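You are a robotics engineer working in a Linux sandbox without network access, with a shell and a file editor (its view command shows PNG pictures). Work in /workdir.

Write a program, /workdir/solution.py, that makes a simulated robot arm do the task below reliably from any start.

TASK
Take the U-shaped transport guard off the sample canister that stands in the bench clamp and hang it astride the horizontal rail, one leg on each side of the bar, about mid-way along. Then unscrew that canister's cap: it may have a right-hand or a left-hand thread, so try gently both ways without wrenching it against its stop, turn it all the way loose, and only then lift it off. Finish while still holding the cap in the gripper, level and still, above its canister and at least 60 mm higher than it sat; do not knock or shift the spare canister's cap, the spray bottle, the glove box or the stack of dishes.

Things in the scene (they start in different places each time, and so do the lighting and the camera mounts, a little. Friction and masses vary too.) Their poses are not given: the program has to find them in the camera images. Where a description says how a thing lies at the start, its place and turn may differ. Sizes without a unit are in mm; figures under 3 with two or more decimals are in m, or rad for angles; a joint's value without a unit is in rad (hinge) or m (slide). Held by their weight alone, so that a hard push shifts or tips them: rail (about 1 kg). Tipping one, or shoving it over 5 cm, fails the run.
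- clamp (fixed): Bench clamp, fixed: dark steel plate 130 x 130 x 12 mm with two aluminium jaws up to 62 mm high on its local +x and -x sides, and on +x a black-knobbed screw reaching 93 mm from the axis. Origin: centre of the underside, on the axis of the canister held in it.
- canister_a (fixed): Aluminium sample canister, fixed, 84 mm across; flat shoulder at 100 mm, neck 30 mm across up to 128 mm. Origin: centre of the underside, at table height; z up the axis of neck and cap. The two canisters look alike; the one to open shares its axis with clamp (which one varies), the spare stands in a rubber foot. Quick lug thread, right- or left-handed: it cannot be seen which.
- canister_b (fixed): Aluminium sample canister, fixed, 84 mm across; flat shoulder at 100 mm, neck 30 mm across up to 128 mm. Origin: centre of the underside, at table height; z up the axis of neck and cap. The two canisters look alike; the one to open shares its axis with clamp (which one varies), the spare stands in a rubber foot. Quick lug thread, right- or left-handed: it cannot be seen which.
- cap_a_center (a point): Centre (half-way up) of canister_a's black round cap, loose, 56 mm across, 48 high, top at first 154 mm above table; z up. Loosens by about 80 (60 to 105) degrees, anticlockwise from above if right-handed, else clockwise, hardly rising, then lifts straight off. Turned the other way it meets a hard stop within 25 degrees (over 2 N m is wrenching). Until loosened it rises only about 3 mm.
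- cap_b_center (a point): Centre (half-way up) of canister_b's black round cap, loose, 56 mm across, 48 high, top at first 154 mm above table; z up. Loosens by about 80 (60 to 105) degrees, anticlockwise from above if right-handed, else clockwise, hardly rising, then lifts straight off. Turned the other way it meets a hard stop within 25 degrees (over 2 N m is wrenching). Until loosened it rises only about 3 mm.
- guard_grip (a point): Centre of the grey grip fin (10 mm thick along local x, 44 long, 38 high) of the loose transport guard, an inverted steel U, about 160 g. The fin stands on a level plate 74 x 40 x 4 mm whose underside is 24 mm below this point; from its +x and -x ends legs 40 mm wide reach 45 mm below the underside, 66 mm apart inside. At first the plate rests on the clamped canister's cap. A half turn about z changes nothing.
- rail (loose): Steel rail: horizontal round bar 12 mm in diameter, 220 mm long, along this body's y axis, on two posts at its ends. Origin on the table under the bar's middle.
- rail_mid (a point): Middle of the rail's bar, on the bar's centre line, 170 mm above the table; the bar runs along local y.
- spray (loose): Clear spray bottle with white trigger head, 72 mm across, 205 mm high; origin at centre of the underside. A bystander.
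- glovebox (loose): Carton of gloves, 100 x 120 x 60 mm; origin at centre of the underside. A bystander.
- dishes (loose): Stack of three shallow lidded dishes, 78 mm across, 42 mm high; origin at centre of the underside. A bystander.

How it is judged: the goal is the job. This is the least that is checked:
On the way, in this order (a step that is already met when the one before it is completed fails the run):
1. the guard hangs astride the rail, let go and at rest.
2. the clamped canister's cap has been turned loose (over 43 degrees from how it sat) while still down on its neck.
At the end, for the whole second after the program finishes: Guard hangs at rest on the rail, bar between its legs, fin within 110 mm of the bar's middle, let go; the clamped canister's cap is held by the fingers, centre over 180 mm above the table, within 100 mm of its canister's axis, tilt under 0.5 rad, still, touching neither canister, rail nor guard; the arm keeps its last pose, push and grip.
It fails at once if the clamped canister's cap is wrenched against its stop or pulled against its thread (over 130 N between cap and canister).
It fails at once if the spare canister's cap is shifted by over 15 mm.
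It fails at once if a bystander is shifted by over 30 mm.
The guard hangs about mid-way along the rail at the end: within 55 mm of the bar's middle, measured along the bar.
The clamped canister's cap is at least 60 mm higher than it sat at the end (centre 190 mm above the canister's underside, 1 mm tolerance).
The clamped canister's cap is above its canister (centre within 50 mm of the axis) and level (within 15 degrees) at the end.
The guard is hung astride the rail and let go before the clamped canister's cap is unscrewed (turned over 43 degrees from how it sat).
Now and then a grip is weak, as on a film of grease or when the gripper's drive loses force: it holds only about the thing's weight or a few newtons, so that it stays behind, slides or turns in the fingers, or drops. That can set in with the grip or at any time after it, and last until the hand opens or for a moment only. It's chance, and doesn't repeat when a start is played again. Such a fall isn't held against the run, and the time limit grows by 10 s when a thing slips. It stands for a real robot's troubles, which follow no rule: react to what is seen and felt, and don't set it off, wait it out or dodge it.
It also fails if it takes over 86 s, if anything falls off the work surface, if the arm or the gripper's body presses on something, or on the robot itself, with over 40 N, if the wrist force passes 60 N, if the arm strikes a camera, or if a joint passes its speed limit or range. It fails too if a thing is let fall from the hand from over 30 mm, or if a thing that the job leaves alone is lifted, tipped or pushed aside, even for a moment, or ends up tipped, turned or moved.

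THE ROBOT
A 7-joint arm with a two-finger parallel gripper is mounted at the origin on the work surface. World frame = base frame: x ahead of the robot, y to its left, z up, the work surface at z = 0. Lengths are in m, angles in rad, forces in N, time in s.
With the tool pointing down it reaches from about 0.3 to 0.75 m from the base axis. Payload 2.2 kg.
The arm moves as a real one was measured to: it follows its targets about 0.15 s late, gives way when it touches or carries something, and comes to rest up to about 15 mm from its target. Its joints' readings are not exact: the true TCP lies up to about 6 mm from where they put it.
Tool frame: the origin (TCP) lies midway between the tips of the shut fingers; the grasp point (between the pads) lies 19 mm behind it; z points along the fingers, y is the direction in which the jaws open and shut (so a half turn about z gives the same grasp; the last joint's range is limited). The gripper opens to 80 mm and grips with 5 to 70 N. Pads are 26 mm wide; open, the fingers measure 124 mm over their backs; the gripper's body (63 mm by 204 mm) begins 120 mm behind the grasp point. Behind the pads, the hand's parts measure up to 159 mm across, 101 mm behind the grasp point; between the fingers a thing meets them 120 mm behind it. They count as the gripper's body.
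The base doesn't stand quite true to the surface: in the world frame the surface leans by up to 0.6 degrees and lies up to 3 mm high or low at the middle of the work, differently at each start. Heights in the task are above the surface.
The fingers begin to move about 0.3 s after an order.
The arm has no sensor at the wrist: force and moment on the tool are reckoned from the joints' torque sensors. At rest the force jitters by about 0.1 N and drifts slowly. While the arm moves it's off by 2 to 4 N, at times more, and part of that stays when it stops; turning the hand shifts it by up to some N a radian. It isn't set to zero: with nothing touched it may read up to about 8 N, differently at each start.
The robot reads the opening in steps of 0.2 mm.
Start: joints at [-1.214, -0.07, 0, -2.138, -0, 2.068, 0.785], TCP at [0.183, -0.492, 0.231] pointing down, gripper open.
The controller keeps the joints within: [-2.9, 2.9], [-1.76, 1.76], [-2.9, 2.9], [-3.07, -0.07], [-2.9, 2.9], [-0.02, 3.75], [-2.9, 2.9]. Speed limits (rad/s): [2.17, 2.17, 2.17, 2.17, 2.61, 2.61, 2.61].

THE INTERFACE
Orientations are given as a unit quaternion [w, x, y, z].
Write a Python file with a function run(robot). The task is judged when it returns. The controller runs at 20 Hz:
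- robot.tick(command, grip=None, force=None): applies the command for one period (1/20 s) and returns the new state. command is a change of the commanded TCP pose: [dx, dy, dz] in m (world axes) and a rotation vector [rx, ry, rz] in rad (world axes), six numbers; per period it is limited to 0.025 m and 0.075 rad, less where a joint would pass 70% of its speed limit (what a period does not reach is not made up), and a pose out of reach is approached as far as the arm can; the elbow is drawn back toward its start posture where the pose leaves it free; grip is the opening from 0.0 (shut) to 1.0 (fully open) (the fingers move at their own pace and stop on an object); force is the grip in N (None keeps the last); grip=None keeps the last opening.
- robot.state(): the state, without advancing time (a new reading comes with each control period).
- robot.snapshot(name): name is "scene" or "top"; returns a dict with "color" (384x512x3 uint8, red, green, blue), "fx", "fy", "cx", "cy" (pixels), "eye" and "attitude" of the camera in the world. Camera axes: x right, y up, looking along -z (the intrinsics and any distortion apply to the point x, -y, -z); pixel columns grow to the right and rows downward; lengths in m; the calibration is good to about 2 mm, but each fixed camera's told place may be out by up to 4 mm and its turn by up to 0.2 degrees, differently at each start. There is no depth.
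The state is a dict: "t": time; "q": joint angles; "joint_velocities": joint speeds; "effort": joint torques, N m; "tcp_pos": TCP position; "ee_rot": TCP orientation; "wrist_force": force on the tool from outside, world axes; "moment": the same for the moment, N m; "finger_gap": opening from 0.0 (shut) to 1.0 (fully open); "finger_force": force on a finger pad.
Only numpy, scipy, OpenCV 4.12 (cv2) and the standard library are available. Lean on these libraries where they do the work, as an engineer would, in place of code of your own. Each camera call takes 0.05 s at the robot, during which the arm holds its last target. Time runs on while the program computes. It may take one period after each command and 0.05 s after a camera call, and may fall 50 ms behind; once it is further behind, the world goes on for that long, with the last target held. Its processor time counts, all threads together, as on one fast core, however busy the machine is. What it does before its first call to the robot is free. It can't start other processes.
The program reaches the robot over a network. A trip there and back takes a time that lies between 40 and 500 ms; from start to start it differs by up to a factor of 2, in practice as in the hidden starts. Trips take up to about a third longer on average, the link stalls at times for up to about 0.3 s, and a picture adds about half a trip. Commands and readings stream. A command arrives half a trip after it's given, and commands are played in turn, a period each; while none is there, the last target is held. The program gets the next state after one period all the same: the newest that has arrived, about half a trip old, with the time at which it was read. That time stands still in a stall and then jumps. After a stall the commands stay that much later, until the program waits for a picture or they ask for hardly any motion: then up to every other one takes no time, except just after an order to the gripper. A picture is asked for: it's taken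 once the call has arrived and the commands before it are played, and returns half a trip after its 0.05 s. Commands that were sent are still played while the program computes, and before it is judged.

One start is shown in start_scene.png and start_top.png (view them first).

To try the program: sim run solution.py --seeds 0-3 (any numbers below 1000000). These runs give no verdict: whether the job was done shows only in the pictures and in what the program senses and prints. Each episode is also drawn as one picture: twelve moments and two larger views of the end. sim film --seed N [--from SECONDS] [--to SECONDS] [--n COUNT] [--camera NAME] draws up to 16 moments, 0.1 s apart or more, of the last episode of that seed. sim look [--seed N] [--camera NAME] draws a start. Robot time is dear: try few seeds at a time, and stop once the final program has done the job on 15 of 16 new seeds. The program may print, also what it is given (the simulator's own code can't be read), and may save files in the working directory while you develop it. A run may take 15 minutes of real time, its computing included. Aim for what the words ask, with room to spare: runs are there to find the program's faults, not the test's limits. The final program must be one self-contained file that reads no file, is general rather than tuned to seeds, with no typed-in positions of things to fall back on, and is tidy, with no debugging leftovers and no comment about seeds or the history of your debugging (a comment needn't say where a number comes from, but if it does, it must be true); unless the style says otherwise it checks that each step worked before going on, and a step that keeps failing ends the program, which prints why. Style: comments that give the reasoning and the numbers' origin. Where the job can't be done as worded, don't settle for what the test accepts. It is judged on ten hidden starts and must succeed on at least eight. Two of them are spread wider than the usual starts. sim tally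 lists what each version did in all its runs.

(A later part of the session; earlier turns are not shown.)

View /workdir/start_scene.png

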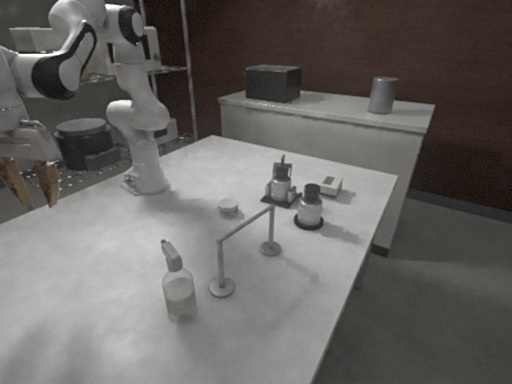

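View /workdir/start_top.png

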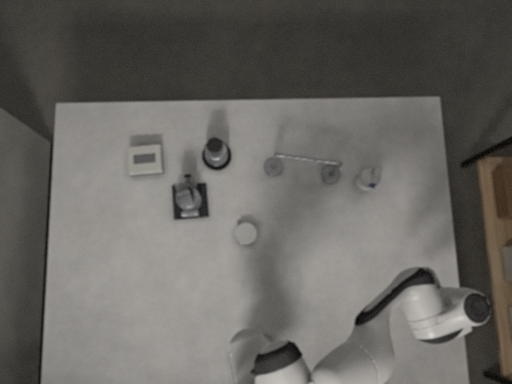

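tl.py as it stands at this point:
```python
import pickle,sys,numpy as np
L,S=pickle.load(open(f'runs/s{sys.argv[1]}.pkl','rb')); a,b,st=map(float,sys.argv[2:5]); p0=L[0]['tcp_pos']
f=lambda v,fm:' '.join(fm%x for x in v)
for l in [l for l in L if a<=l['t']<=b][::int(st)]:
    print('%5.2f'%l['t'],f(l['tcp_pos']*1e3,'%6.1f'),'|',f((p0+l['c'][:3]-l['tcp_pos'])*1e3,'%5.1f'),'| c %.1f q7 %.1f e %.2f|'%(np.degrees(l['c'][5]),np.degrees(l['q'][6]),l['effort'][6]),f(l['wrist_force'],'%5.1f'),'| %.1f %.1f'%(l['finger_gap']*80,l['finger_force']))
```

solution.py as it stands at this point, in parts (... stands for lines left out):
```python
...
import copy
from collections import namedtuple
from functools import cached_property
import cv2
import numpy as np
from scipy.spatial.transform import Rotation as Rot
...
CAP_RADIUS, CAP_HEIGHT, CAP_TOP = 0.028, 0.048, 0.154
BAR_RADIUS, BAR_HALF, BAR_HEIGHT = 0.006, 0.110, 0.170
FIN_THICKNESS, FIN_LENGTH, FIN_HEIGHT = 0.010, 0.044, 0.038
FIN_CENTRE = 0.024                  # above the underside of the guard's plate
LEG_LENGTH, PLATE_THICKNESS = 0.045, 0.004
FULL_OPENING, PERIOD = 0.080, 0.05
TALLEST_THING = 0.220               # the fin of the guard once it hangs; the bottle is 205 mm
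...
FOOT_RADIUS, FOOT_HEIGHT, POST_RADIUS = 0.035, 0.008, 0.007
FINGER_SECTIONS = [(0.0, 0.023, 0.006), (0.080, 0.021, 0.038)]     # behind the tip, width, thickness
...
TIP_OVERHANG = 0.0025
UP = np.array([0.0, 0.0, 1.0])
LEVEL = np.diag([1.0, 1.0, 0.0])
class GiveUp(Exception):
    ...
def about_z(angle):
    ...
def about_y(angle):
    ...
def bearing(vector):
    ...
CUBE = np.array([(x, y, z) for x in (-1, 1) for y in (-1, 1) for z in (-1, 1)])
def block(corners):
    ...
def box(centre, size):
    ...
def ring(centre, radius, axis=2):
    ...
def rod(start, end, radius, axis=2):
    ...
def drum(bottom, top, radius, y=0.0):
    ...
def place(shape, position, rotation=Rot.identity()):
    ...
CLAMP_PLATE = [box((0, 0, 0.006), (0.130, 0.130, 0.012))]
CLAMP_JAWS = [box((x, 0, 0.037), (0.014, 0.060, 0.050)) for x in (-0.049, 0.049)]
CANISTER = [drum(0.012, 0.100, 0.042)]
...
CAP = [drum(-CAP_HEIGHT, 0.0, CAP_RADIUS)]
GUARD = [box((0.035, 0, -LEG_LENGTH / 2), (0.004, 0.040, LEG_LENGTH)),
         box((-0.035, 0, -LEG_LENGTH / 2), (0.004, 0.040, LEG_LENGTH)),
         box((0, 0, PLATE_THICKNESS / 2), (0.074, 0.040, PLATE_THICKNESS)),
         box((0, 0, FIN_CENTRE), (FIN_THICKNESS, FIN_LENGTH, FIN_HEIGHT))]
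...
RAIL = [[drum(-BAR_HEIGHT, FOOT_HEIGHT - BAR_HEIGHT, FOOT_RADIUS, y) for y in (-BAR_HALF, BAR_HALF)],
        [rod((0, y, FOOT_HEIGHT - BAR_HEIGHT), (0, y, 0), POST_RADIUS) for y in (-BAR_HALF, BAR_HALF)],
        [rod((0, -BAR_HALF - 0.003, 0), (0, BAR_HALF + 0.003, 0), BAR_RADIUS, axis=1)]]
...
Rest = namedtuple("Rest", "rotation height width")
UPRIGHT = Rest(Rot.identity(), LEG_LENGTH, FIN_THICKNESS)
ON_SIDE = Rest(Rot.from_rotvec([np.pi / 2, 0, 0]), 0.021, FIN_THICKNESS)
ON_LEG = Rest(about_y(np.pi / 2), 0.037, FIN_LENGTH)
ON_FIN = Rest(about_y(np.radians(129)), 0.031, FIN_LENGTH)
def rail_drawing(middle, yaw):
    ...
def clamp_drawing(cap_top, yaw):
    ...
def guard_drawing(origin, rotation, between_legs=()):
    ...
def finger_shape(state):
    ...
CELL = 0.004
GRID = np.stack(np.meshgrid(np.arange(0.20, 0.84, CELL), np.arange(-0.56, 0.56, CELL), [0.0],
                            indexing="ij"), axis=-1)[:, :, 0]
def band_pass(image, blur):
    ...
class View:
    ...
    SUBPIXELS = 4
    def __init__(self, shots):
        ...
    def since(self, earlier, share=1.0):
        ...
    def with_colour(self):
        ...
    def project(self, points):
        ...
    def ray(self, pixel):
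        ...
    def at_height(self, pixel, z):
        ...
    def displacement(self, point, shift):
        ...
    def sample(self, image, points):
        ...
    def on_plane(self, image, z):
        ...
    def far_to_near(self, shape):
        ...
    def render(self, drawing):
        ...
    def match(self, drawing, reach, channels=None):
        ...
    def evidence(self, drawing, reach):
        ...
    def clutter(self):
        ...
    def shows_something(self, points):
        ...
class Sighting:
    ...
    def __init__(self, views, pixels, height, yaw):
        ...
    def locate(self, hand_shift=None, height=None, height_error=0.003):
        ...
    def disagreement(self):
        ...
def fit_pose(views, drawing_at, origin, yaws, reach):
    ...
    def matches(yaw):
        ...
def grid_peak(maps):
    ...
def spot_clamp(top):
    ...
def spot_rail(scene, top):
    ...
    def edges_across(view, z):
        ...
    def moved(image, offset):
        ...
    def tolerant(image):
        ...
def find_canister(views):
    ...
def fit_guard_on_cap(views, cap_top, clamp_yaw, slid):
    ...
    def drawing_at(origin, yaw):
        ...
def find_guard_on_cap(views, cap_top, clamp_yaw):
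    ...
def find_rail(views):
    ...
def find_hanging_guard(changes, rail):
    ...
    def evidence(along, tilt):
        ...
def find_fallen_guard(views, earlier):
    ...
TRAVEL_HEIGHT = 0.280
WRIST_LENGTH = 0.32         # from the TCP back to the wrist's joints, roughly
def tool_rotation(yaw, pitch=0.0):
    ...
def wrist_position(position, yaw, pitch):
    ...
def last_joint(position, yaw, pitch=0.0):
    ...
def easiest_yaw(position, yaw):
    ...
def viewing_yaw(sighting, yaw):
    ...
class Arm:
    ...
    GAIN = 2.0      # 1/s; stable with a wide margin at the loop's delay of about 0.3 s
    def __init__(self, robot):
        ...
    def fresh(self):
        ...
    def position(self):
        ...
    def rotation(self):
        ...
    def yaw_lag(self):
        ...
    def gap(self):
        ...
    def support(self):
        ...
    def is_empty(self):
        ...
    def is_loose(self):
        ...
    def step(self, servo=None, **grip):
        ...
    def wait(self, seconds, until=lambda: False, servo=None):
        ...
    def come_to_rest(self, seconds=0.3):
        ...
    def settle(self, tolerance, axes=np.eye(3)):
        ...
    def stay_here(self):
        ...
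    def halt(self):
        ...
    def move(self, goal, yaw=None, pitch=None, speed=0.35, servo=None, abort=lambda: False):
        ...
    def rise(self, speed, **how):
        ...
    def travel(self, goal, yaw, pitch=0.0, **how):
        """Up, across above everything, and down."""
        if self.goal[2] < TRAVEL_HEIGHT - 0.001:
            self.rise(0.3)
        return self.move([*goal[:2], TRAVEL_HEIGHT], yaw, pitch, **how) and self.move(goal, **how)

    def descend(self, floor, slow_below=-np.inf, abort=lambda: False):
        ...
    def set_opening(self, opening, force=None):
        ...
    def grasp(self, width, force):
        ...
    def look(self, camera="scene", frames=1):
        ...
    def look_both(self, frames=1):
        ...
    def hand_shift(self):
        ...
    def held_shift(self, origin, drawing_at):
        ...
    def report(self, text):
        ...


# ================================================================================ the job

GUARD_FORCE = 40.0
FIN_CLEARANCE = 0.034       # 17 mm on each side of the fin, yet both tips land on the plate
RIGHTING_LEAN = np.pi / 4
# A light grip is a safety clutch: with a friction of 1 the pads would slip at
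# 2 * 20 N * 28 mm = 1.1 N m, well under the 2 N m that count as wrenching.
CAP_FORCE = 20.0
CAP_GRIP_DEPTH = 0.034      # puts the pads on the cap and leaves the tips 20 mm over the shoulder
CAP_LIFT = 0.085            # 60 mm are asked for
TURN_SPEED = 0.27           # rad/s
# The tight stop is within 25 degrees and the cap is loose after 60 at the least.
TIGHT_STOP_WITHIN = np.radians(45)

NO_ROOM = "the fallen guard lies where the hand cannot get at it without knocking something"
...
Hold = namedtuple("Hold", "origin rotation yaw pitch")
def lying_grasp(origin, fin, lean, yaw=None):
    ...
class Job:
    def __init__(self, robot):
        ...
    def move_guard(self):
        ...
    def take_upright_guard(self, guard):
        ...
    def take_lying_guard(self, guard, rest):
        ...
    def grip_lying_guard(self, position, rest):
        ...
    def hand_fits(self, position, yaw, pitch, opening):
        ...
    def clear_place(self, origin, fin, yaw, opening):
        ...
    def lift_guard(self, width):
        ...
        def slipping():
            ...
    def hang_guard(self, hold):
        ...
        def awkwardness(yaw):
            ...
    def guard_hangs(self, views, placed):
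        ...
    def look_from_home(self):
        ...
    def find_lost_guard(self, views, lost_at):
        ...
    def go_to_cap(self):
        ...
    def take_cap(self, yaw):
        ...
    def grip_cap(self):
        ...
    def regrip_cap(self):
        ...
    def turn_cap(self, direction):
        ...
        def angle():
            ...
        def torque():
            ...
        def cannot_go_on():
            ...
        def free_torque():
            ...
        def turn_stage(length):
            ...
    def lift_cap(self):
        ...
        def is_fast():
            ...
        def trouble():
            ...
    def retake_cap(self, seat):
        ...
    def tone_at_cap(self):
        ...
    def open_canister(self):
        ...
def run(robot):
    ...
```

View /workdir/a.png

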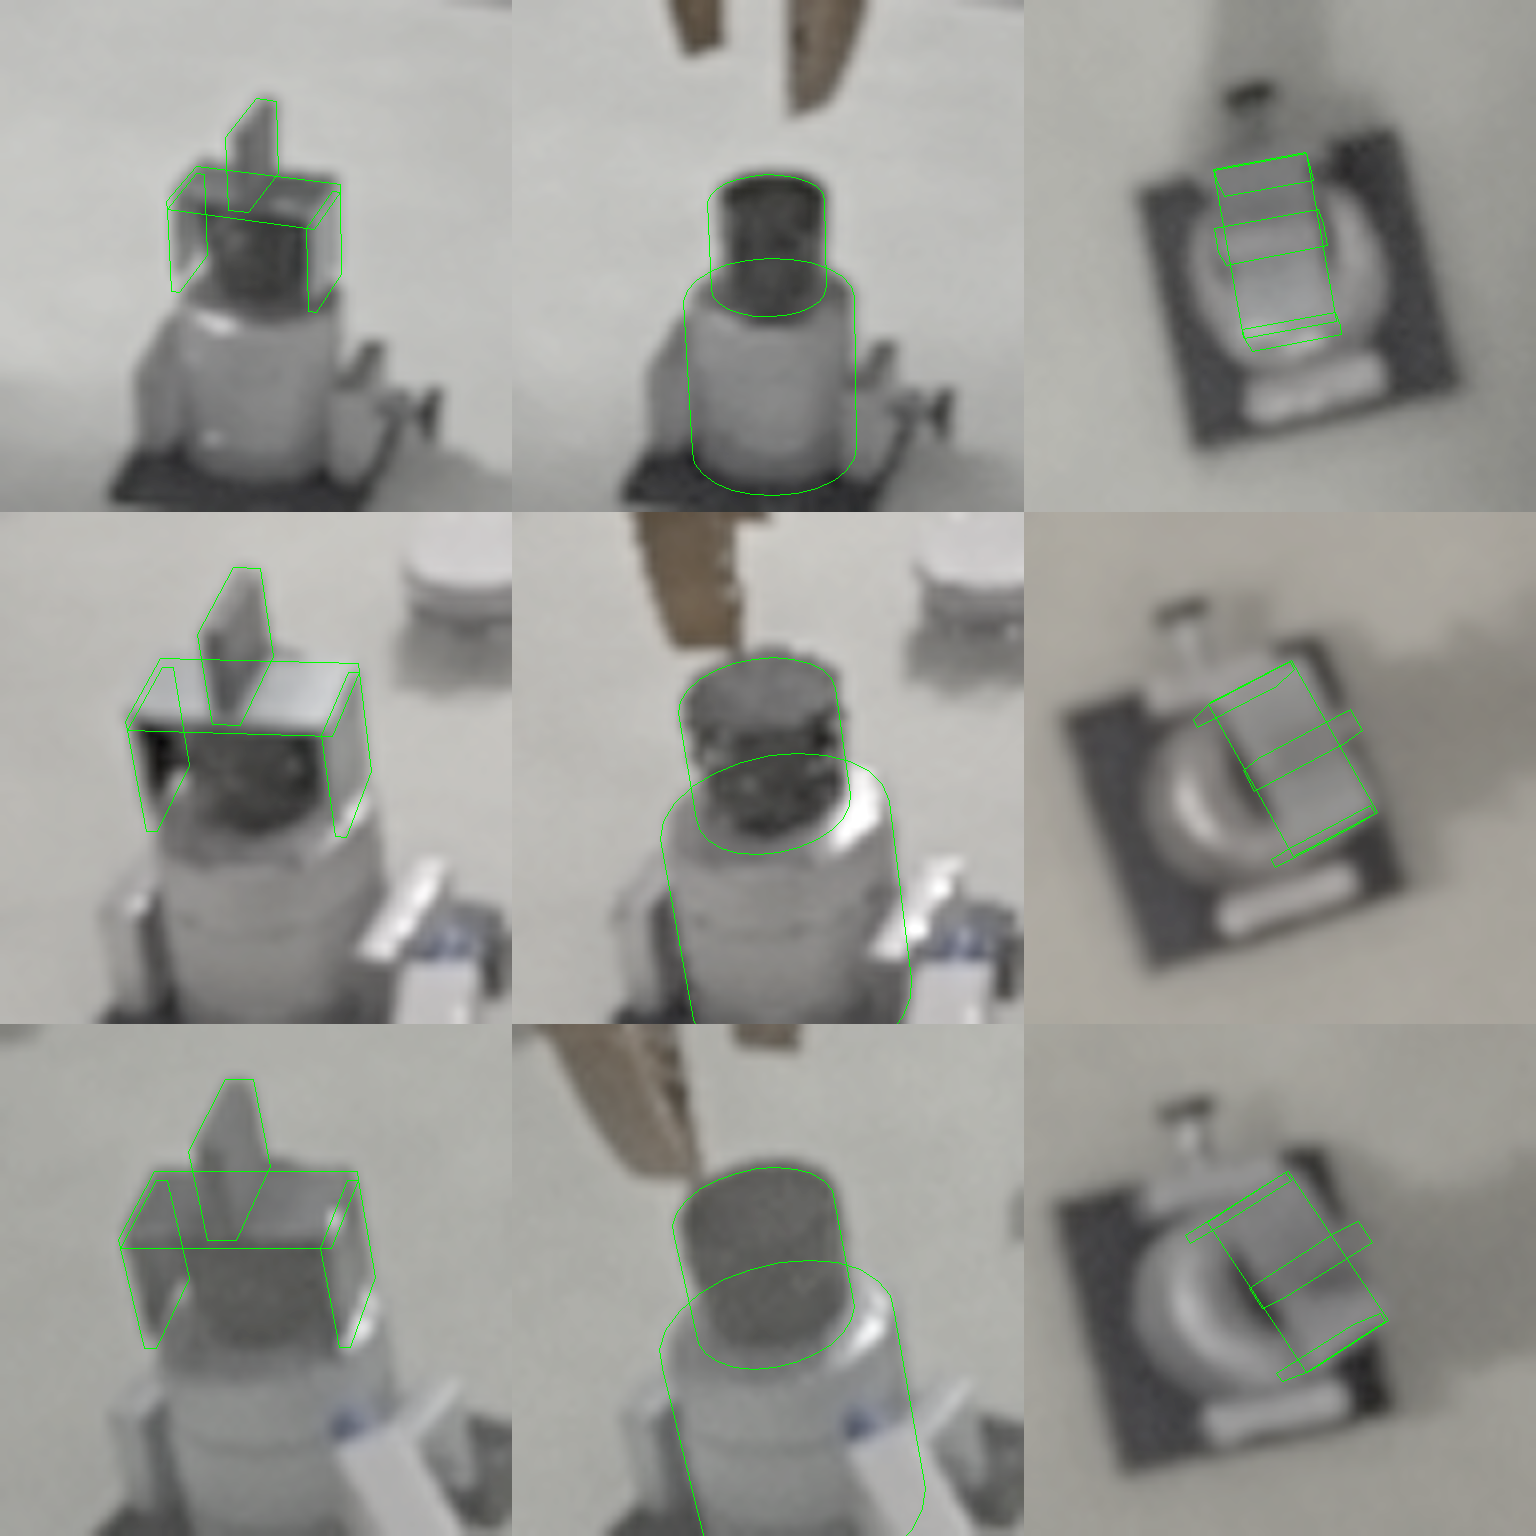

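```bash
cd /workdir && python3 - <<'E'
s=open('solution.py').read()
a='''            self.rise(0.3)
        return self.move('''
b='''            self.rise(0.3)
        # A height trim left from the last touch would be wrong for the next approach.
        self.goal, self.trim = self.goal + self.trim[2] * UP, LEVEL @ self.trim
        return self.move('''
assert s.count(a)==1
open('solution.py','w').write(s.replace(a,b))
E
sim run solution.py --seeds 200-203 | grep -v printed: | sed 's/(forces smoothed.*limit)//'
```

```text
seed 200: ran (52.47 s, 1.04 s of it while the program computed)
  peaks : {'wrist_N': 6.32, 'joint_speed': 0.33}
      0.5 s  canister at [0.616 0.32 ], rail at [ 0.598 -0.287]
     23.4 s  the guard rests on the bar, 0.7 mm off its centre
     31.7 s  the guard hangs still, 0 mm from the bar's middle
     36.3 s  holding the cap; the hand was 1.3 mm off its axis
     47.9 s  turned +119 degrees, to a stop, met with 1.1 N m
     51.1 s  the cap is up by 84 mm
     51.1 s  done: the guard is on the rail and the cap is held above its canister
seed 201: ran (52.73 s, 0.82 s of it while the program computed)
  peaks : {'wrist_N': 7.38, 'joint_speed': 0.33}
      0.6 s  canister at [0.45  0.314], rail at [ 0.629 -0.261]
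     23.9 s  the guard rests on the bar, -0.1 mm off its centre
     31.9 s  the guard hangs still, 0 mm from the bar's middle
     36.0 s  holding the cap; the hand was 0.4 mm off its axis
     48.5 s  turned +122 degrees, to a stop, met with 0.9 N m
     51.4 s  the cap is up by 80 mm
     51.4 s  done: the guard is on the rail and the cap is held above its canister
seed 202: ran (55.58 s, 0.72 s of it while the program computed)
  peaks : {'wrist_N': 8.85, 'joint_speed': 0.38}
      0.5 s  canister at [0.423 0.133], rail at [ 0.573 -0.287]
     24.7 s  the guard rests on the bar, -0.9 mm off its centre
     32.0 s  the guard hangs still, 0 mm from the bar's middle
     36.3 s  holding the cap; the hand was 0.6 mm off its axis
     39.4 s  turned +12 degrees, to a stop, met with 0.8 N m
     51.3 s  turned -128 degrees, to a stop, met with 0.6 N m
     54.2 s  the cap is up by 81 mm
     54.2 s  done: the guard is on the rail and the cap is held above its canister
seed 203: ran (53.82 s, 0.91 s of it while the program computed)
  peaks : {'wrist_N': 10.56, 'joint_speed': 0.36}
      0.5 s  canister at [0.427 0.134], rail at [ 0.593 -0.26 ]
     13.4 s  the guard is slipping; taking it again
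     26.6 s  the guard rests on the bar, 2.5 mm off its centre
     34.0 s  the guard hangs still, 0 mm from the bar's middle
     37.7 s  holding the cap; the hand was 1.8 mm off its axis
     49.5 s  turned +115 degrees, to a stop, met with 1.1 N m
     52.5 s  the cap is up by 82 mm
     52.5 s  done: the guard is on the rail and the cap is held above its canister
seed 200 drawn, picture: /workdir/pics/film_79_200.png
seed 201 drawn, picture: /workdir/pics/film_79_201.png
seed 202 drawn, picture: /workdir/pics/film_79_202.png
seed 203 drawn, picture: /workdir/pics/film_79_203.png
4 run
```

```bash
cd /workdir && sim run solution.py --seeds 204-209 | grep -v printed: | sed 's/(forces smoothed.*limit)//'
```

```text
seed 204: ran (62.83 s, 0.82 s of it while the program computed)
  peaks : {'wrist_N': 9.77, 'joint_speed': 0.39}
      0.5 s  canister at [0.593 0.164], rail at [ 0.428 -0.214]
     23.3 s  the guard rests on the bar, -2.4 mm off its centre
     30.2 s  the guard hangs still, 10 mm from the bar's middle
     34.3 s  holding the cap; the hand was 0.5 mm off its axis
     39.7 s  turned +54 degrees, but the grip is slipping
     43.8 s  holding the cap; the hand was 1.1 mm off its axis
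     44.4 s  turned -1 degrees, but the grip is slipping
     47.3 s  holding the cap; the hand was 0.3 mm off its axis
     49.4 s  turned +5 degrees, but the grip is slipping
     51.7 s  holding the cap; the hand was 0.9 mm off its axis
     58.6 s  turned +60 degrees, to a stop, met with 0.7 N m
     61.5 s  the cap is up by 81 mm
     61.5 s  done: the guard is on the rail and the cap is held above its canister
seed 205: ran (53.47 s, 1.43 s of it while the program computed)
  peaks : {'wrist_N': 8.3, 'joint_speed': 0.35}
      0.4 s  canister at [0.514 0.138], rail at [ 0.566 -0.293]
     22.9 s  the guard rests on the bar, 4.2 mm off its centre
     25.7 s  the guard rests on the bar, 2.6 mm off its centre
     33.0 s  the guard hangs still, 10 mm from the bar's middle
     37.1 s  holding the cap; the hand was 1.6 mm off its axis
     49.1 s  turned +123 degrees, to a stop, met with 0.9 N m
     52.1 s  the cap is up by 84 mm
     52.1 s  done: the guard is on the rail and the cap is held above its canister
seed 206: ran (52.75 s, 1.27 s of it while the program computed)
  peaks : {'wrist_N': 8.83, 'joint_speed': 0.42}
      0.5 s  canister at [0.546 0.25 ], rail at [ 0.505 -0.303]
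     24.4 s  the guard rests on the bar, 1.8 mm off its centre
     32.2 s  the guard hangs still, 0 mm from the bar's middle
     36.2 s  holding the cap; the hand was 0.5 mm off its axis
     48.5 s  turned +124 degrees, to a stop, met with 0.6 N m
     51.4 s  the cap is up by 84 mm
     51.4 s  done: the guard is on the rail and the cap is held above its canister
seed 207: ran (53.96 s, 0.94 s of it while the program computed)
  peaks : {'wrist_N': 6.31, 'joint_speed': 0.38}
      0.5 s  canister at [0.418 0.216], rail at [ 0.469 -0.228]
     22.4 s  the guard rests on the bar, 3.0 mm off its centre
     29.5 s  the guard hangs still, 0 mm from the bar's middle
     33.8 s  holding the cap; the hand was 3.4 mm off its axis
     37.7 s  turned +21 degrees, to a stop, met with 1.2 N m
     49.5 s  turned -129 degrees, to a stop, met with 0.6 N m
     52.4 s  the cap is up by 83 mm
     52.4 s  done: the guard is on the rail and the cap is held above its canister
seed 208: ran (56.29 s, 0.97 s of it while the program computed)
  peaks : {'wrist_N': 6.93, 'joint_speed': 0.4}
      0.6 s  canister at [0.573 0.323], rail at [ 0.631 -0.284]
     24.2 s  the guard rests on the bar, 1.6 mm off its centre
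     32.4 s  the guard hangs still, 10 mm from the bar's middle
     36.4 s  holding the cap; the hand was 0.7 mm off its axis
     40.1 s  turned +20 degrees, to a stop, met with 0.6 N m
     52.0 s  turned -126 degrees, to a stop, met with 0.8 N m
     54.9 s  the cap is up by 79 mm
     54.9 s  done: the guard is on the rail and the cap is held above its canister
seed 209: ran (53.23 s, 0.72 s of it while the program computed)
  peaks : {'wrist_N': 10.79, 'joint_speed': 0.32}
      0.6 s  canister at [ 0.379 -0.239], rail at [0.582 0.217]
     21.6 s  the guard rests on the bar, 1.2 mm off its centre
     29.2 s  the guard hangs still, 0 mm from the bar's middle
     33.4 s  holding the cap; the hand was 0.5 mm off its axis
     36.3 s  turned +12 degrees, to a stop, met with 0.7 N m
     49.0 s  turned -130 degrees, to a stop, met with 1.3 N m
     51.9 s  the cap is up by 81 mm
     51.9 s  done: the guard is on the rail and the cap is held above its canister
seed 204 drawn, picture: /workdir/pics/film_85_204.png
seed 205 drawn, picture: /workdir/pics/film_85_205.png
seed 206 drawn, picture: /workdir/pics/film_85_206.png
seed 207 drawn, picture: /workdir/pics/film_85_207.png
seed 208 drawn, picture: /workdir/pics/film_85_208.png
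seed 209 drawn, picture: /workdir/pics/film_85_209.png
6 run
```

```bash
cd /workdir && python3 tl.py 108 34.5 44.5 3 | cut -c1-6,50-; sim run solution.py --seeds 210-215 | grep -v printed: | sed 's/(forces smoothed.*limit)//'
```

```text
34.51 c 111.8 q7 14.6 e 0.40|  -1.6  -1.8  -2.9 | 80.1 0.0
34.67 c 111.8 q7 14.6 e 0.38|  -1.7  -1.8  -3.0 | 69.1 0.0
34.82 c 111.8 q7 14.6 e 0.38|  -1.9  -1.7  -3.3 | 54.5 4.6
34.97 c 111.8 q7 14.6 e 0.40|  -1.7  -1.6  -2.9 | 52.9 20.0
35.10 c 111.8 q7 14.6 e 0.39|  -1.7  -1.6  -2.7 | 52.9 20.0
35.27 c 111.8 q7 14.6 e 0.39|  -1.9  -1.4  -2.5 | 52.9 20.0
35.42 c 113.3 q7 14.6 e 0.37|  -2.1  -1.4  -2.6 | 52.9 20.0
35.57 c 115.6 q7 14.6 e -0.12|  -2.0  -1.7  -2.5 | 52.9 20.0
35.72 c 118.0 q7 14.4 e -0.62|  -2.0  -1.8  -2.5 | 52.9 20.0
35.86 c 117.3 q7 12.8 e -0.57|  -1.9  -0.9  -2.7 | 52.9 20.0
36.02 c 117.3 q7 11.2 e -0.48|  -1.8  -1.2  -3.0 | 52.9 20.0
36.16 c 117.3 q7 11.2 e -0.47|  -1.7  -1.2  -3.1 | 52.9 20.0
36.32 c 117.3 q7 11.2 e -0.48|  -1.8  -1.3  -2.9 | 52.9 20.0
36.46 c 119.6 q7 11.2 e -0.50|  -1.8  -1.2  -2.8 | 52.9 20.0
36.58 c 121.9 q7 11.0 e -0.62|  -1.4  -1.2  -3.2 | 52.9 20.0
36.76 c 122.7 q7 8.9 e -0.46|  -0.5  -1.7  -3.8 | 52.9 20.0
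36.91 c 122.1 q7 7.6 e -0.56|  -0.4  -0.8  -3.2 | 53.9 8.7
37.07 c 122.1 q7 6.4 e -0.56|  -0.5  -0.4  -3.6 | 53.9 8.7
37.22 c 122.1 q7 6.0 e -0.26|  -0.7  -0.0  -3.3 | 53.9 8.7
37.36 c 122.1 q7 6.0 e -0.25|  -0.5  -0.0  -3.2 | 53.9 8.7
37.51 c 122.1 q7 6.0 e -0.24|  -0.6   0.1  -3.3 | 53.9 8.7
37.67 c 122.1 q7 6.0 e -0.24|  -0.6   0.1  -3.3 | 53.9 8.7
37.82 c 122.1 q7 6.0 e -0.26|  -0.6   0.2  -3.2 | 53.9 8.7
37.97 c 122.1 q7 6.0 e -0.25|  -0.6   0.1  -3.2 | 56.2 0.0
38.11 c 122.1 q7 6.0 e -0.25|  -0.6   0.2  -3.2 | 68.7 0.0
38.26 c 122.1 q7 6.0 e -0.24|  -0.6   0.3  -3.2 | 79.3 0.0
38.42 c 122.1 q7 6.0 e -0.25|  -0.6   0.3  -3.2 | 79.9 0.0
38.57 c 122.1 q7 6.0 e -0.27|  -0.5   0.2  -3.2 | 80.1 0.0
38.71 c 116.9 q7 6.0 e -0.17|  -0.6   0.3  -3.2 | 80.1 0.0
38.86 c 111.8 q7 7.0 e 0.62|  -0.6   0.5  -3.3 | 80.1 0.0
39.02 c 111.8 q7 12.1 e 0.37|   0.9   0.5  -2.7 | 80.1 0.0
39.17 c 111.8 q7 14.0 e 0.49|   0.9   0.4  -2.4 | 80.1 0.0
39.31 c 111.6 q7 14.4 e 0.52|   1.0   0.1  -3.2 | 80.1 0.0
39.47 c 111.5 q7 14.6 e 0.52|   1.0   0.3  -3.1 | 80.1 0.0
39.62 c 111.5 q7 14.6 e 0.53|   0.9   0.1  -3.1 | 80.1 0.0
39.77 c 111.5 q7 14.6 e 0.52|   0.8   0.1  -3.1 | 80.1 0.0
39.91 c 111.4 q7 14.6 e 0.52|   0.8   0.1  -3.1 | 80.1 0.0
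40.06 c 111.4 q7 14.6 e 0.49|   0.8   0.1  -3.1 | 80.1 0.0
40.21 c 111.4 q7 14.6 e 0.48|   0.8   0.1  -3.0 | 80.1 0.0
40.37 c 111.4 q7 14.6 e 0.43|   0.6   0.0  -3.0 | 80.1 0.0
40.51 c 111.4 q7 14.6 e 0.37|   0.1   0.0  -3.0 | 80.1 0.0
40.66 c 111.4 q7 14.6 e 0.29|  -0.0  -0.4  -3.2 | 80.1 0.0
40.82 c 111.4 q7 14.6 e 0.28|  -0.2   0.1  -3.0 | 80.1 0.0
40.97 c 111.4 q7 14.6 e 0.30|  -0.3   0.2  -3.1 | 78.9 0.0
41.10 c 111.4 q7 14.6 e 0.28|  -0.4   0.1  -3.1 | 67.7 0.0
41.26 c 111.4 q7 14.6 e 0.28|  -0.3   0.0  -3.2 | 53.1 20.0
41.42 c 111.4 q7 14.6 e 0.28|  -0.4   0.0  -3.1 | 53.7 9.7
41.56 c 111.4 q7 14.6 e 0.28|  -0.5   0.2  -3.1 | 54.1 7.7
41.72 c 111.4 q7 14.6 e 0.29|  -0.5   0.1  -3.1 | 54.1 7.7
41.86 c 111.4 q7 14.6 e 0.27|  -0.4   0.1  -3.1 | 54.1 7.7
42.01 c 111.4 q7 14.6 e 0.27|  -0.4   0.1  -3.2 | 58.2 0.0
42.17 c 111.4 q7 14.6 e 0.27|  -0.3   0.1  -3.1 | 72.8 0.0
42.32 c 111.4 q7 14.6 e 0.28|  -0.4   0.1  -3.2 | 75.8 0.0
42.47 c 111.4 q7 14.6 e 0.28|  -0.3   0.1  -3.2 | 76.0 0.0
42.61 c 111.4 q7 14.6 e 0.28|  -0.3   0.1  -3.1 | 76.0 0.0
42.76 c 111.4 q7 14.6 e 0.27|  -0.4   0.1  -3.2 | 76.0 0.0
42.92 c 111.4 q7 14.6 e 0.28|  -0.4   0.1  -3.1 | 71.4 0.0
43.06 c 111.4 q7 14.6 e 0.28|  -0.4   0.1  -3.2 | 58.0 0.0
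43.21 c 111.4 q7 14.6 e 0.26|  -0.3   0.1  -3.3 | 53.1 20.0
43.36 c 111.4 q7 14.6 e 0.28|  -0.4   0.1  -3.2 | 53.1 20.0
43.51 c 111.4 q7 14.6 e 0.28|  -0.4  -0.0  -3.2 | 53.1 20.0
43.65 c 111.4 q7 14.6 e 0.29|  -0.4  -0.0  -3.3 | 53.1 20.0
43.82 c 113.7 q7 14.6 e 0.24|  -0.4  -0.1  -3.0 | 53.1 20.0
43.97 c 116.0 q7 14.6 e -0.60|  -0.4  -0.3  -2.8 | 53.1 20.0
44.11 c 118.3 q7 13.4 e -0.50|  -0.2  -1.3  -2.6 | 53.1 20.0
44.26 c 116.9 q7 11.3 e -0.53|  -0.8  -1.2  -2.4 | 53.1 20.0
44.41 c 116.9 q7 10.8 e -0.45|  -0.8  -1.4  -2.5 | 53.1 20.0
seed 210: ran (58.08 s, 0.99 s of it while the program computed)
  peaks : {'wrist_N': 12.81, 'joint_speed': 0.35}
      0.5 s  canister at [ 0.446 -0.235], rail at [0.585 0.257]
     12.2 s  the guard is slipping; taking it again
     25.9 s  the guard rests on the bar, -1.9 mm off its centre
     33.5 s  the guard hangs still, 0 mm from the bar's middle
     37.6 s  holding the cap; the hand was 5.4 mm off its axis
     40.7 s  turned +14 degrees, to a stop, met with 0.5 N m
     53.7 s  turned -128 degrees, to a stop, met with 0.7 N m
     56.7 s  the cap is up by 83 mm
     56.7 s  done: the guard is on the rail and the cap is held above its canister
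seed 211: ran (55.6 s, 1.02 s of it while the program computed)
  peaks : {'wrist_N': 9.47, 'joint_speed': 0.41}
      0.6 s  canister at [0.428 0.077], rail at [ 0.459 -0.186]
     23.2 s  the guard rests on the bar, 0.4 mm off its centre
     29.9 s  the guard hangs still, 0 mm from the bar's middle
     34.3 s  holding the cap; the hand was 0.6 mm off its axis
     38.1 s  turned +18 degrees, to a stop, met with 1.0 N m
     51.3 s  turned -131 degrees, to a stop, met with 1.0 N m
     54.2 s  the cap is up by 79 mm
     54.2 s  done: the guard is on the rail and the cap is held above its canister
seed 212: ran (49.57 s, 1.04 s of it while the program computed)
  peaks : {'wrist_N': 9.45, 'joint_speed': 0.39}
      0.4 s  canister at [ 0.488 -0.183], rail at [0.492 0.077]
     20.6 s  the guard rests on the bar, -0.6 mm off its centre
     28.3 s  the guard hangs still, 10 mm from the bar's middle
     33.0 s  holding the cap; the hand was 2.0 mm off its axis
     45.3 s  turned +124 degrees, to a stop, met with 0.6 N m
     48.2 s  the cap is up by 82 mm
     48.2 s  done: the guard is on the rail and the cap is held above its canister
seed 213: ran (52.53 s, 1.01 s of it while the program computed)
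  peaks : {'wrist_N': 7.59, 'joint_speed': 0.35}
      0.8 s  canister at [ 0.537 -0.22 ], rail at [0.559 0.205]
     10.9 s  the guard is slipping; taking it again
     25.1 s  the guard rests on the bar, 2.5 mm off its centre
     32.1 s  the guard hangs still, 10 mm from the bar's middle
     37.0 s  holding the cap; the hand was 0.9 mm off its axis
     48.3 s  turned +118 degrees, to a stop, met with 0.9 N m
     51.2 s  the cap is up by 82 mm
     51.2 s  done: the guard is on the rail and the cap is held above its canister
seed 214: ran (56.44 s, 1.02 s of it while the program computed)
  peaks : {'wrist_N': 8.46, 'joint_speed': 0.39}
      0.5 s  canister at [0.53  0.295], rail at [ 0.424 -0.09 ]
     24.2 s  the guard rests on the bar, 0.4 mm off its centre
     31.5 s  the guard hangs still, 0 mm from the bar's middle
     35.6 s  holding the cap; the hand was 2.0 mm off its axis
     39.5 s  turned +38 degrees, but the grip is slipping
     43.6 s  holding the cap; the hand was 1.7 mm off its axis
     52.2 s  turned +80 degrees, to a stop, met with 0.8 N m
     55.1 s  the cap is up by 81 mm
     55.1 s  done: the guard is on the rail and the cap is held above its canister
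seed 215: ran (47.56 s, 0.57 s of it while the program computed)
  peaks : {'wrist_N': 5.64, 'joint_speed': 0.42}
      0.5 s  canister at [0.661 0.118], rail at [ 0.417 -0.185]
     21.1 s  the guard rests on the bar, -1.0 mm off its centre
     28.1 s  the guard hangs still, 0 mm from the bar's middle
     32.1 s  holding the cap; the hand was 2.6 mm off its axis
     43.3 s  turned +116 degrees, to a stop, met with 0.7 N m
     46.2 s  the cap is up by 82 mm
     46.2 s  done: the guard is on the rail and the cap is held above its canister
seed 210 drawn, picture: /workdir/pics/film_91_210.png
seed 211 drawn, picture: /workdir/pics/film_91_211.png
seed 212 drawn, picture: /workdir/pics/film_91_212.png
seed 213 drawn, picture: /workdir/pics/film_91_213.png
seed 214 drawn, picture: /workdir/pics/film_91_214.png
seed 215 drawn, picture: /workdir/pics/film_91_215.png
6 run
```

```bash
cd /workdir && python3 - <<'E'
import cv2,glob,numpy as np
for k,rng in enumerate((range(200,208),range(208,216))):
    T=[]
    for s in rng:
        im=cv2.imread(glob.glob(f'pics/film_*_{s}.png')[0])
        a=cv2.resize(im[760:1060,720:1150],None,fx=1.4,fy=1.4,interpolation=cv2.INTER_CUBIC); b=cv2.resize(im[740:1040,90:540],(420,280)); b=np.vstack([b,np.zeros((140,420,3),np.uint8)])
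        t=np.hstack([a,b]); cv2.putText(t,str(s),(620,340),0,1,(0,255,255),2); T.append(t)
    cv2.imwrite(f'end{k}.png',np.vstack([np.hstack(T[i:i+2]) for i in range(0,8,2)]))
E
sim tally | tail -5; grep -n "trials\|DEBUG\|seed" solution.py; awk 'length>120' solution.py; python3 -m pyflakes solution.py
```

View /workdir/end0.png

View /workdir/end1.png

```text
version 19, dev.py: 1 runs, on seeds 43; peak wrist force 9 N, highest fall 3 mm, largest shift of a thing to be left alone 0 mm
version 20, solution.py: 8 runs, on seeds 100-107; peak wrist force 23 N, highest fall 0 mm, largest shift of a thing to be left alone 0 mm
version 21, dev.py: 4 runs, on seeds 100-101,103,107; peak wrist force 13 N, highest fall 0 mm, largest shift of a thing to be left alone 0 mm
version 22, dev.py: 4 runs, on seeds 103,107-109; peak wrist force 14 N, highest fall 0 mm, largest shift of a thing to be left alone 0 mm
version 23, solution.py as it stands: 16 runs, on seeds 200-215; peak wrist force 13 N, highest fall 0 mm, largest shift of a thing to be left alone 0 mm
30:# Estimated from trials: the fingers make contact about this far ahead of their visible tips.
298:        """How far apart the two cameras put the point; under 20 mm for right fits in trials."""
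405:    if score < 1.1 * bare:      # the ratio was over 1.2 with the guard and under 1 without, in trials
926:        # In trials a hanging guard scored over 70, a bare rail under 30, and a guard that
1064:            stopped = load > 0.42       # N m; in trials under 0.3 when free and over 0.5 at a stop
1121:        # With the black cap gone that place was lighter by 0.35 or more in trials.
```

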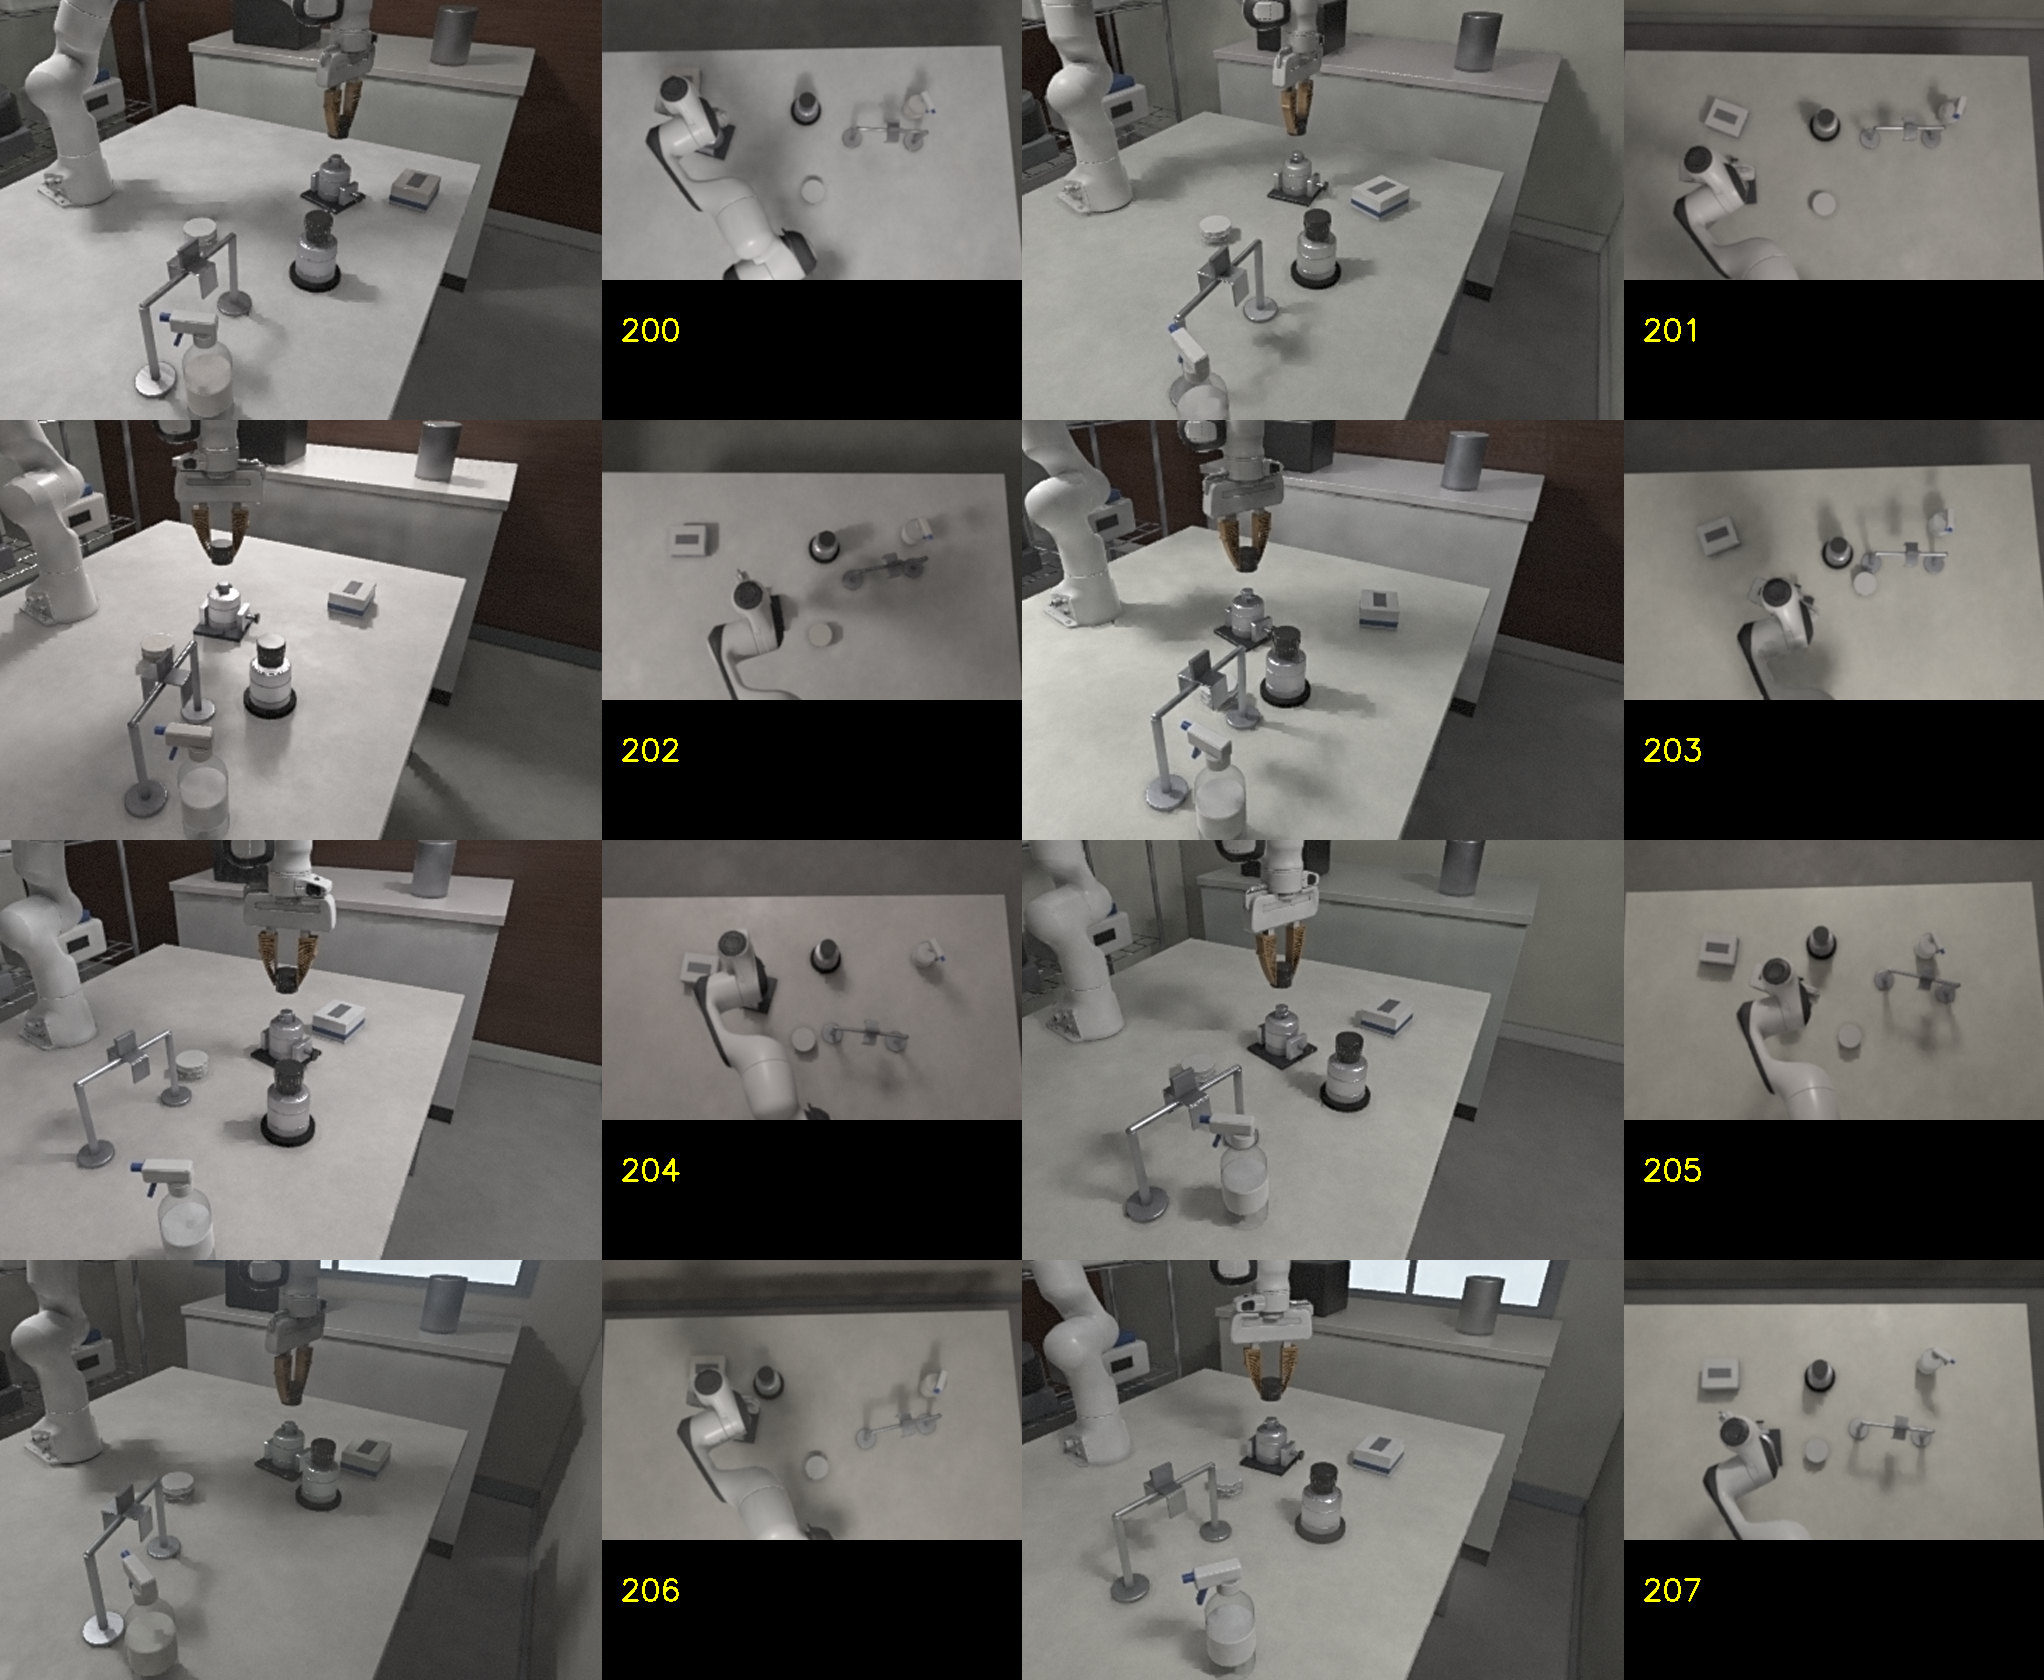

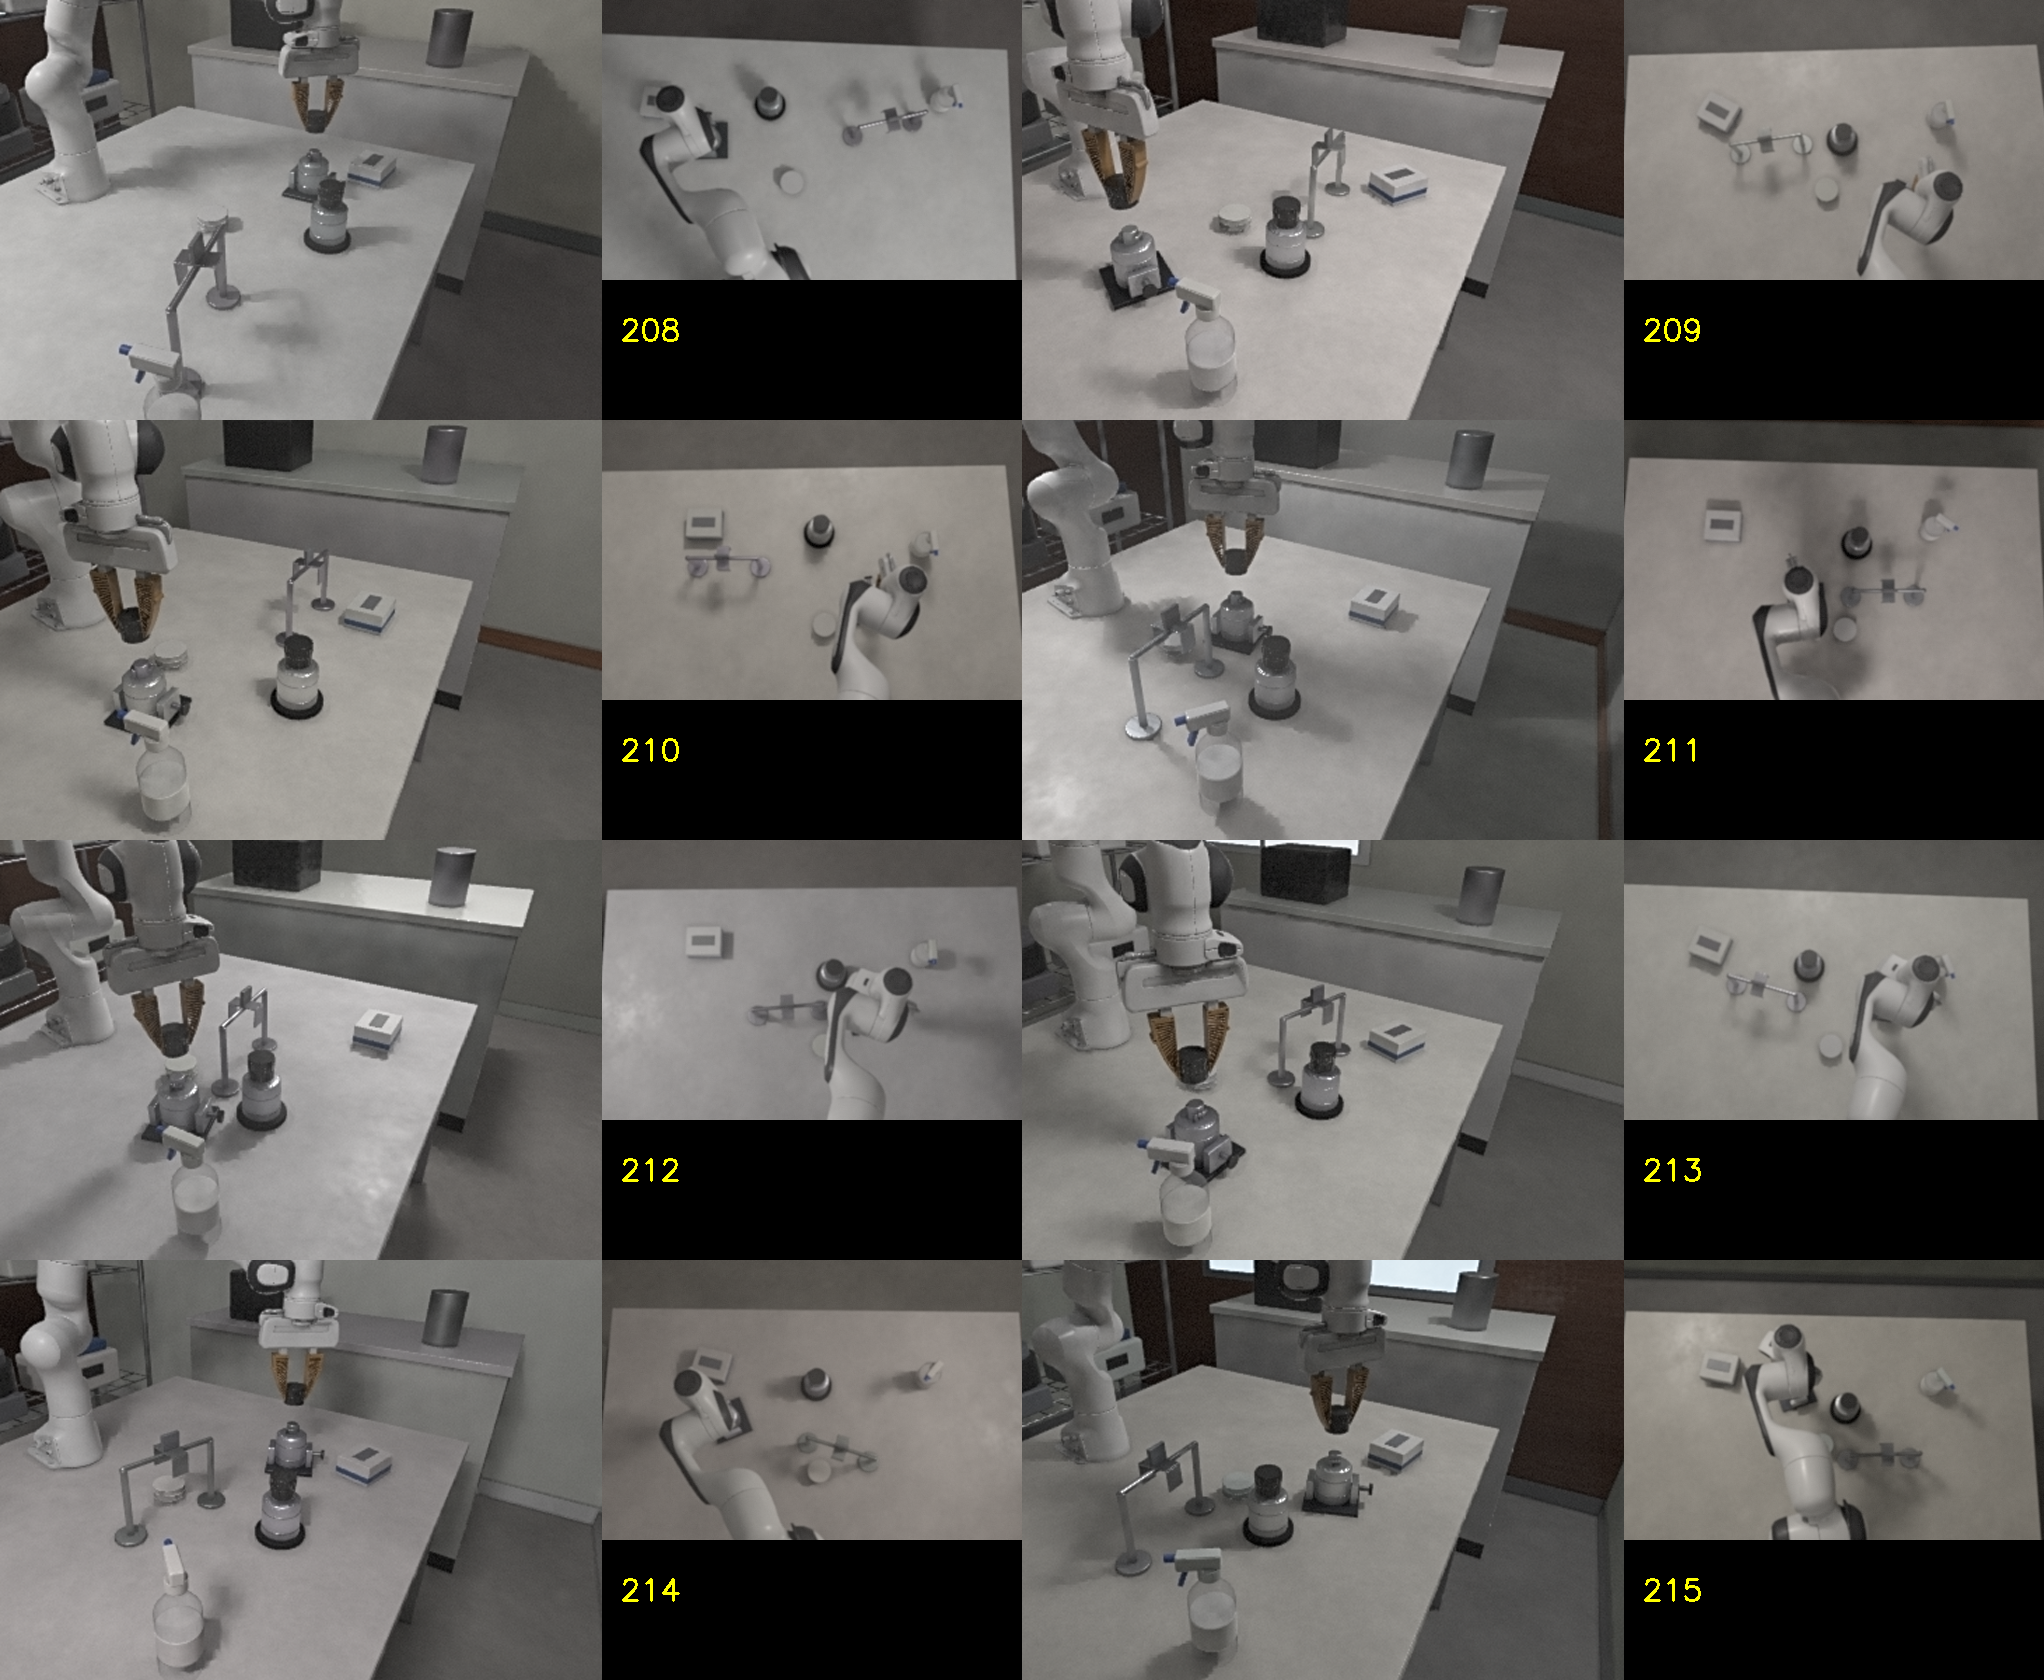

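```bash
cd /workdir && python3 - <<'E'
import ast
old=s=open('solution.py').read()
for a,b in (('''# A light grip is a safety clutch: with a friction of 1 the pads would slip at
# 2 * 20 N * 28 mm = 1.1 N m, well under the 2 N m that count as wrenching.
''','''# A light grip limits the torque: the pads slip at 2 * 20 N * 28 mm = 1.1 N m times their
# friction. That is unknown, so `turn_cap` does not rely on it to stay under the 2 N m allowed.
'''),("in trials under 0.3 when free and over 0.5 at a stop","in trials under 0.3 when free and about 0.5 to 1.3 at a stop")):
    assert s.count(a)==1; s=s.replace(a,b)
assert ast.dump(ast.parse(s))==ast.dump(ast.parse(old))
open('solution.py','w').write(s); print('code identical', max(map(len,s.splitlines())))
E
```

```text
code identical 119
```

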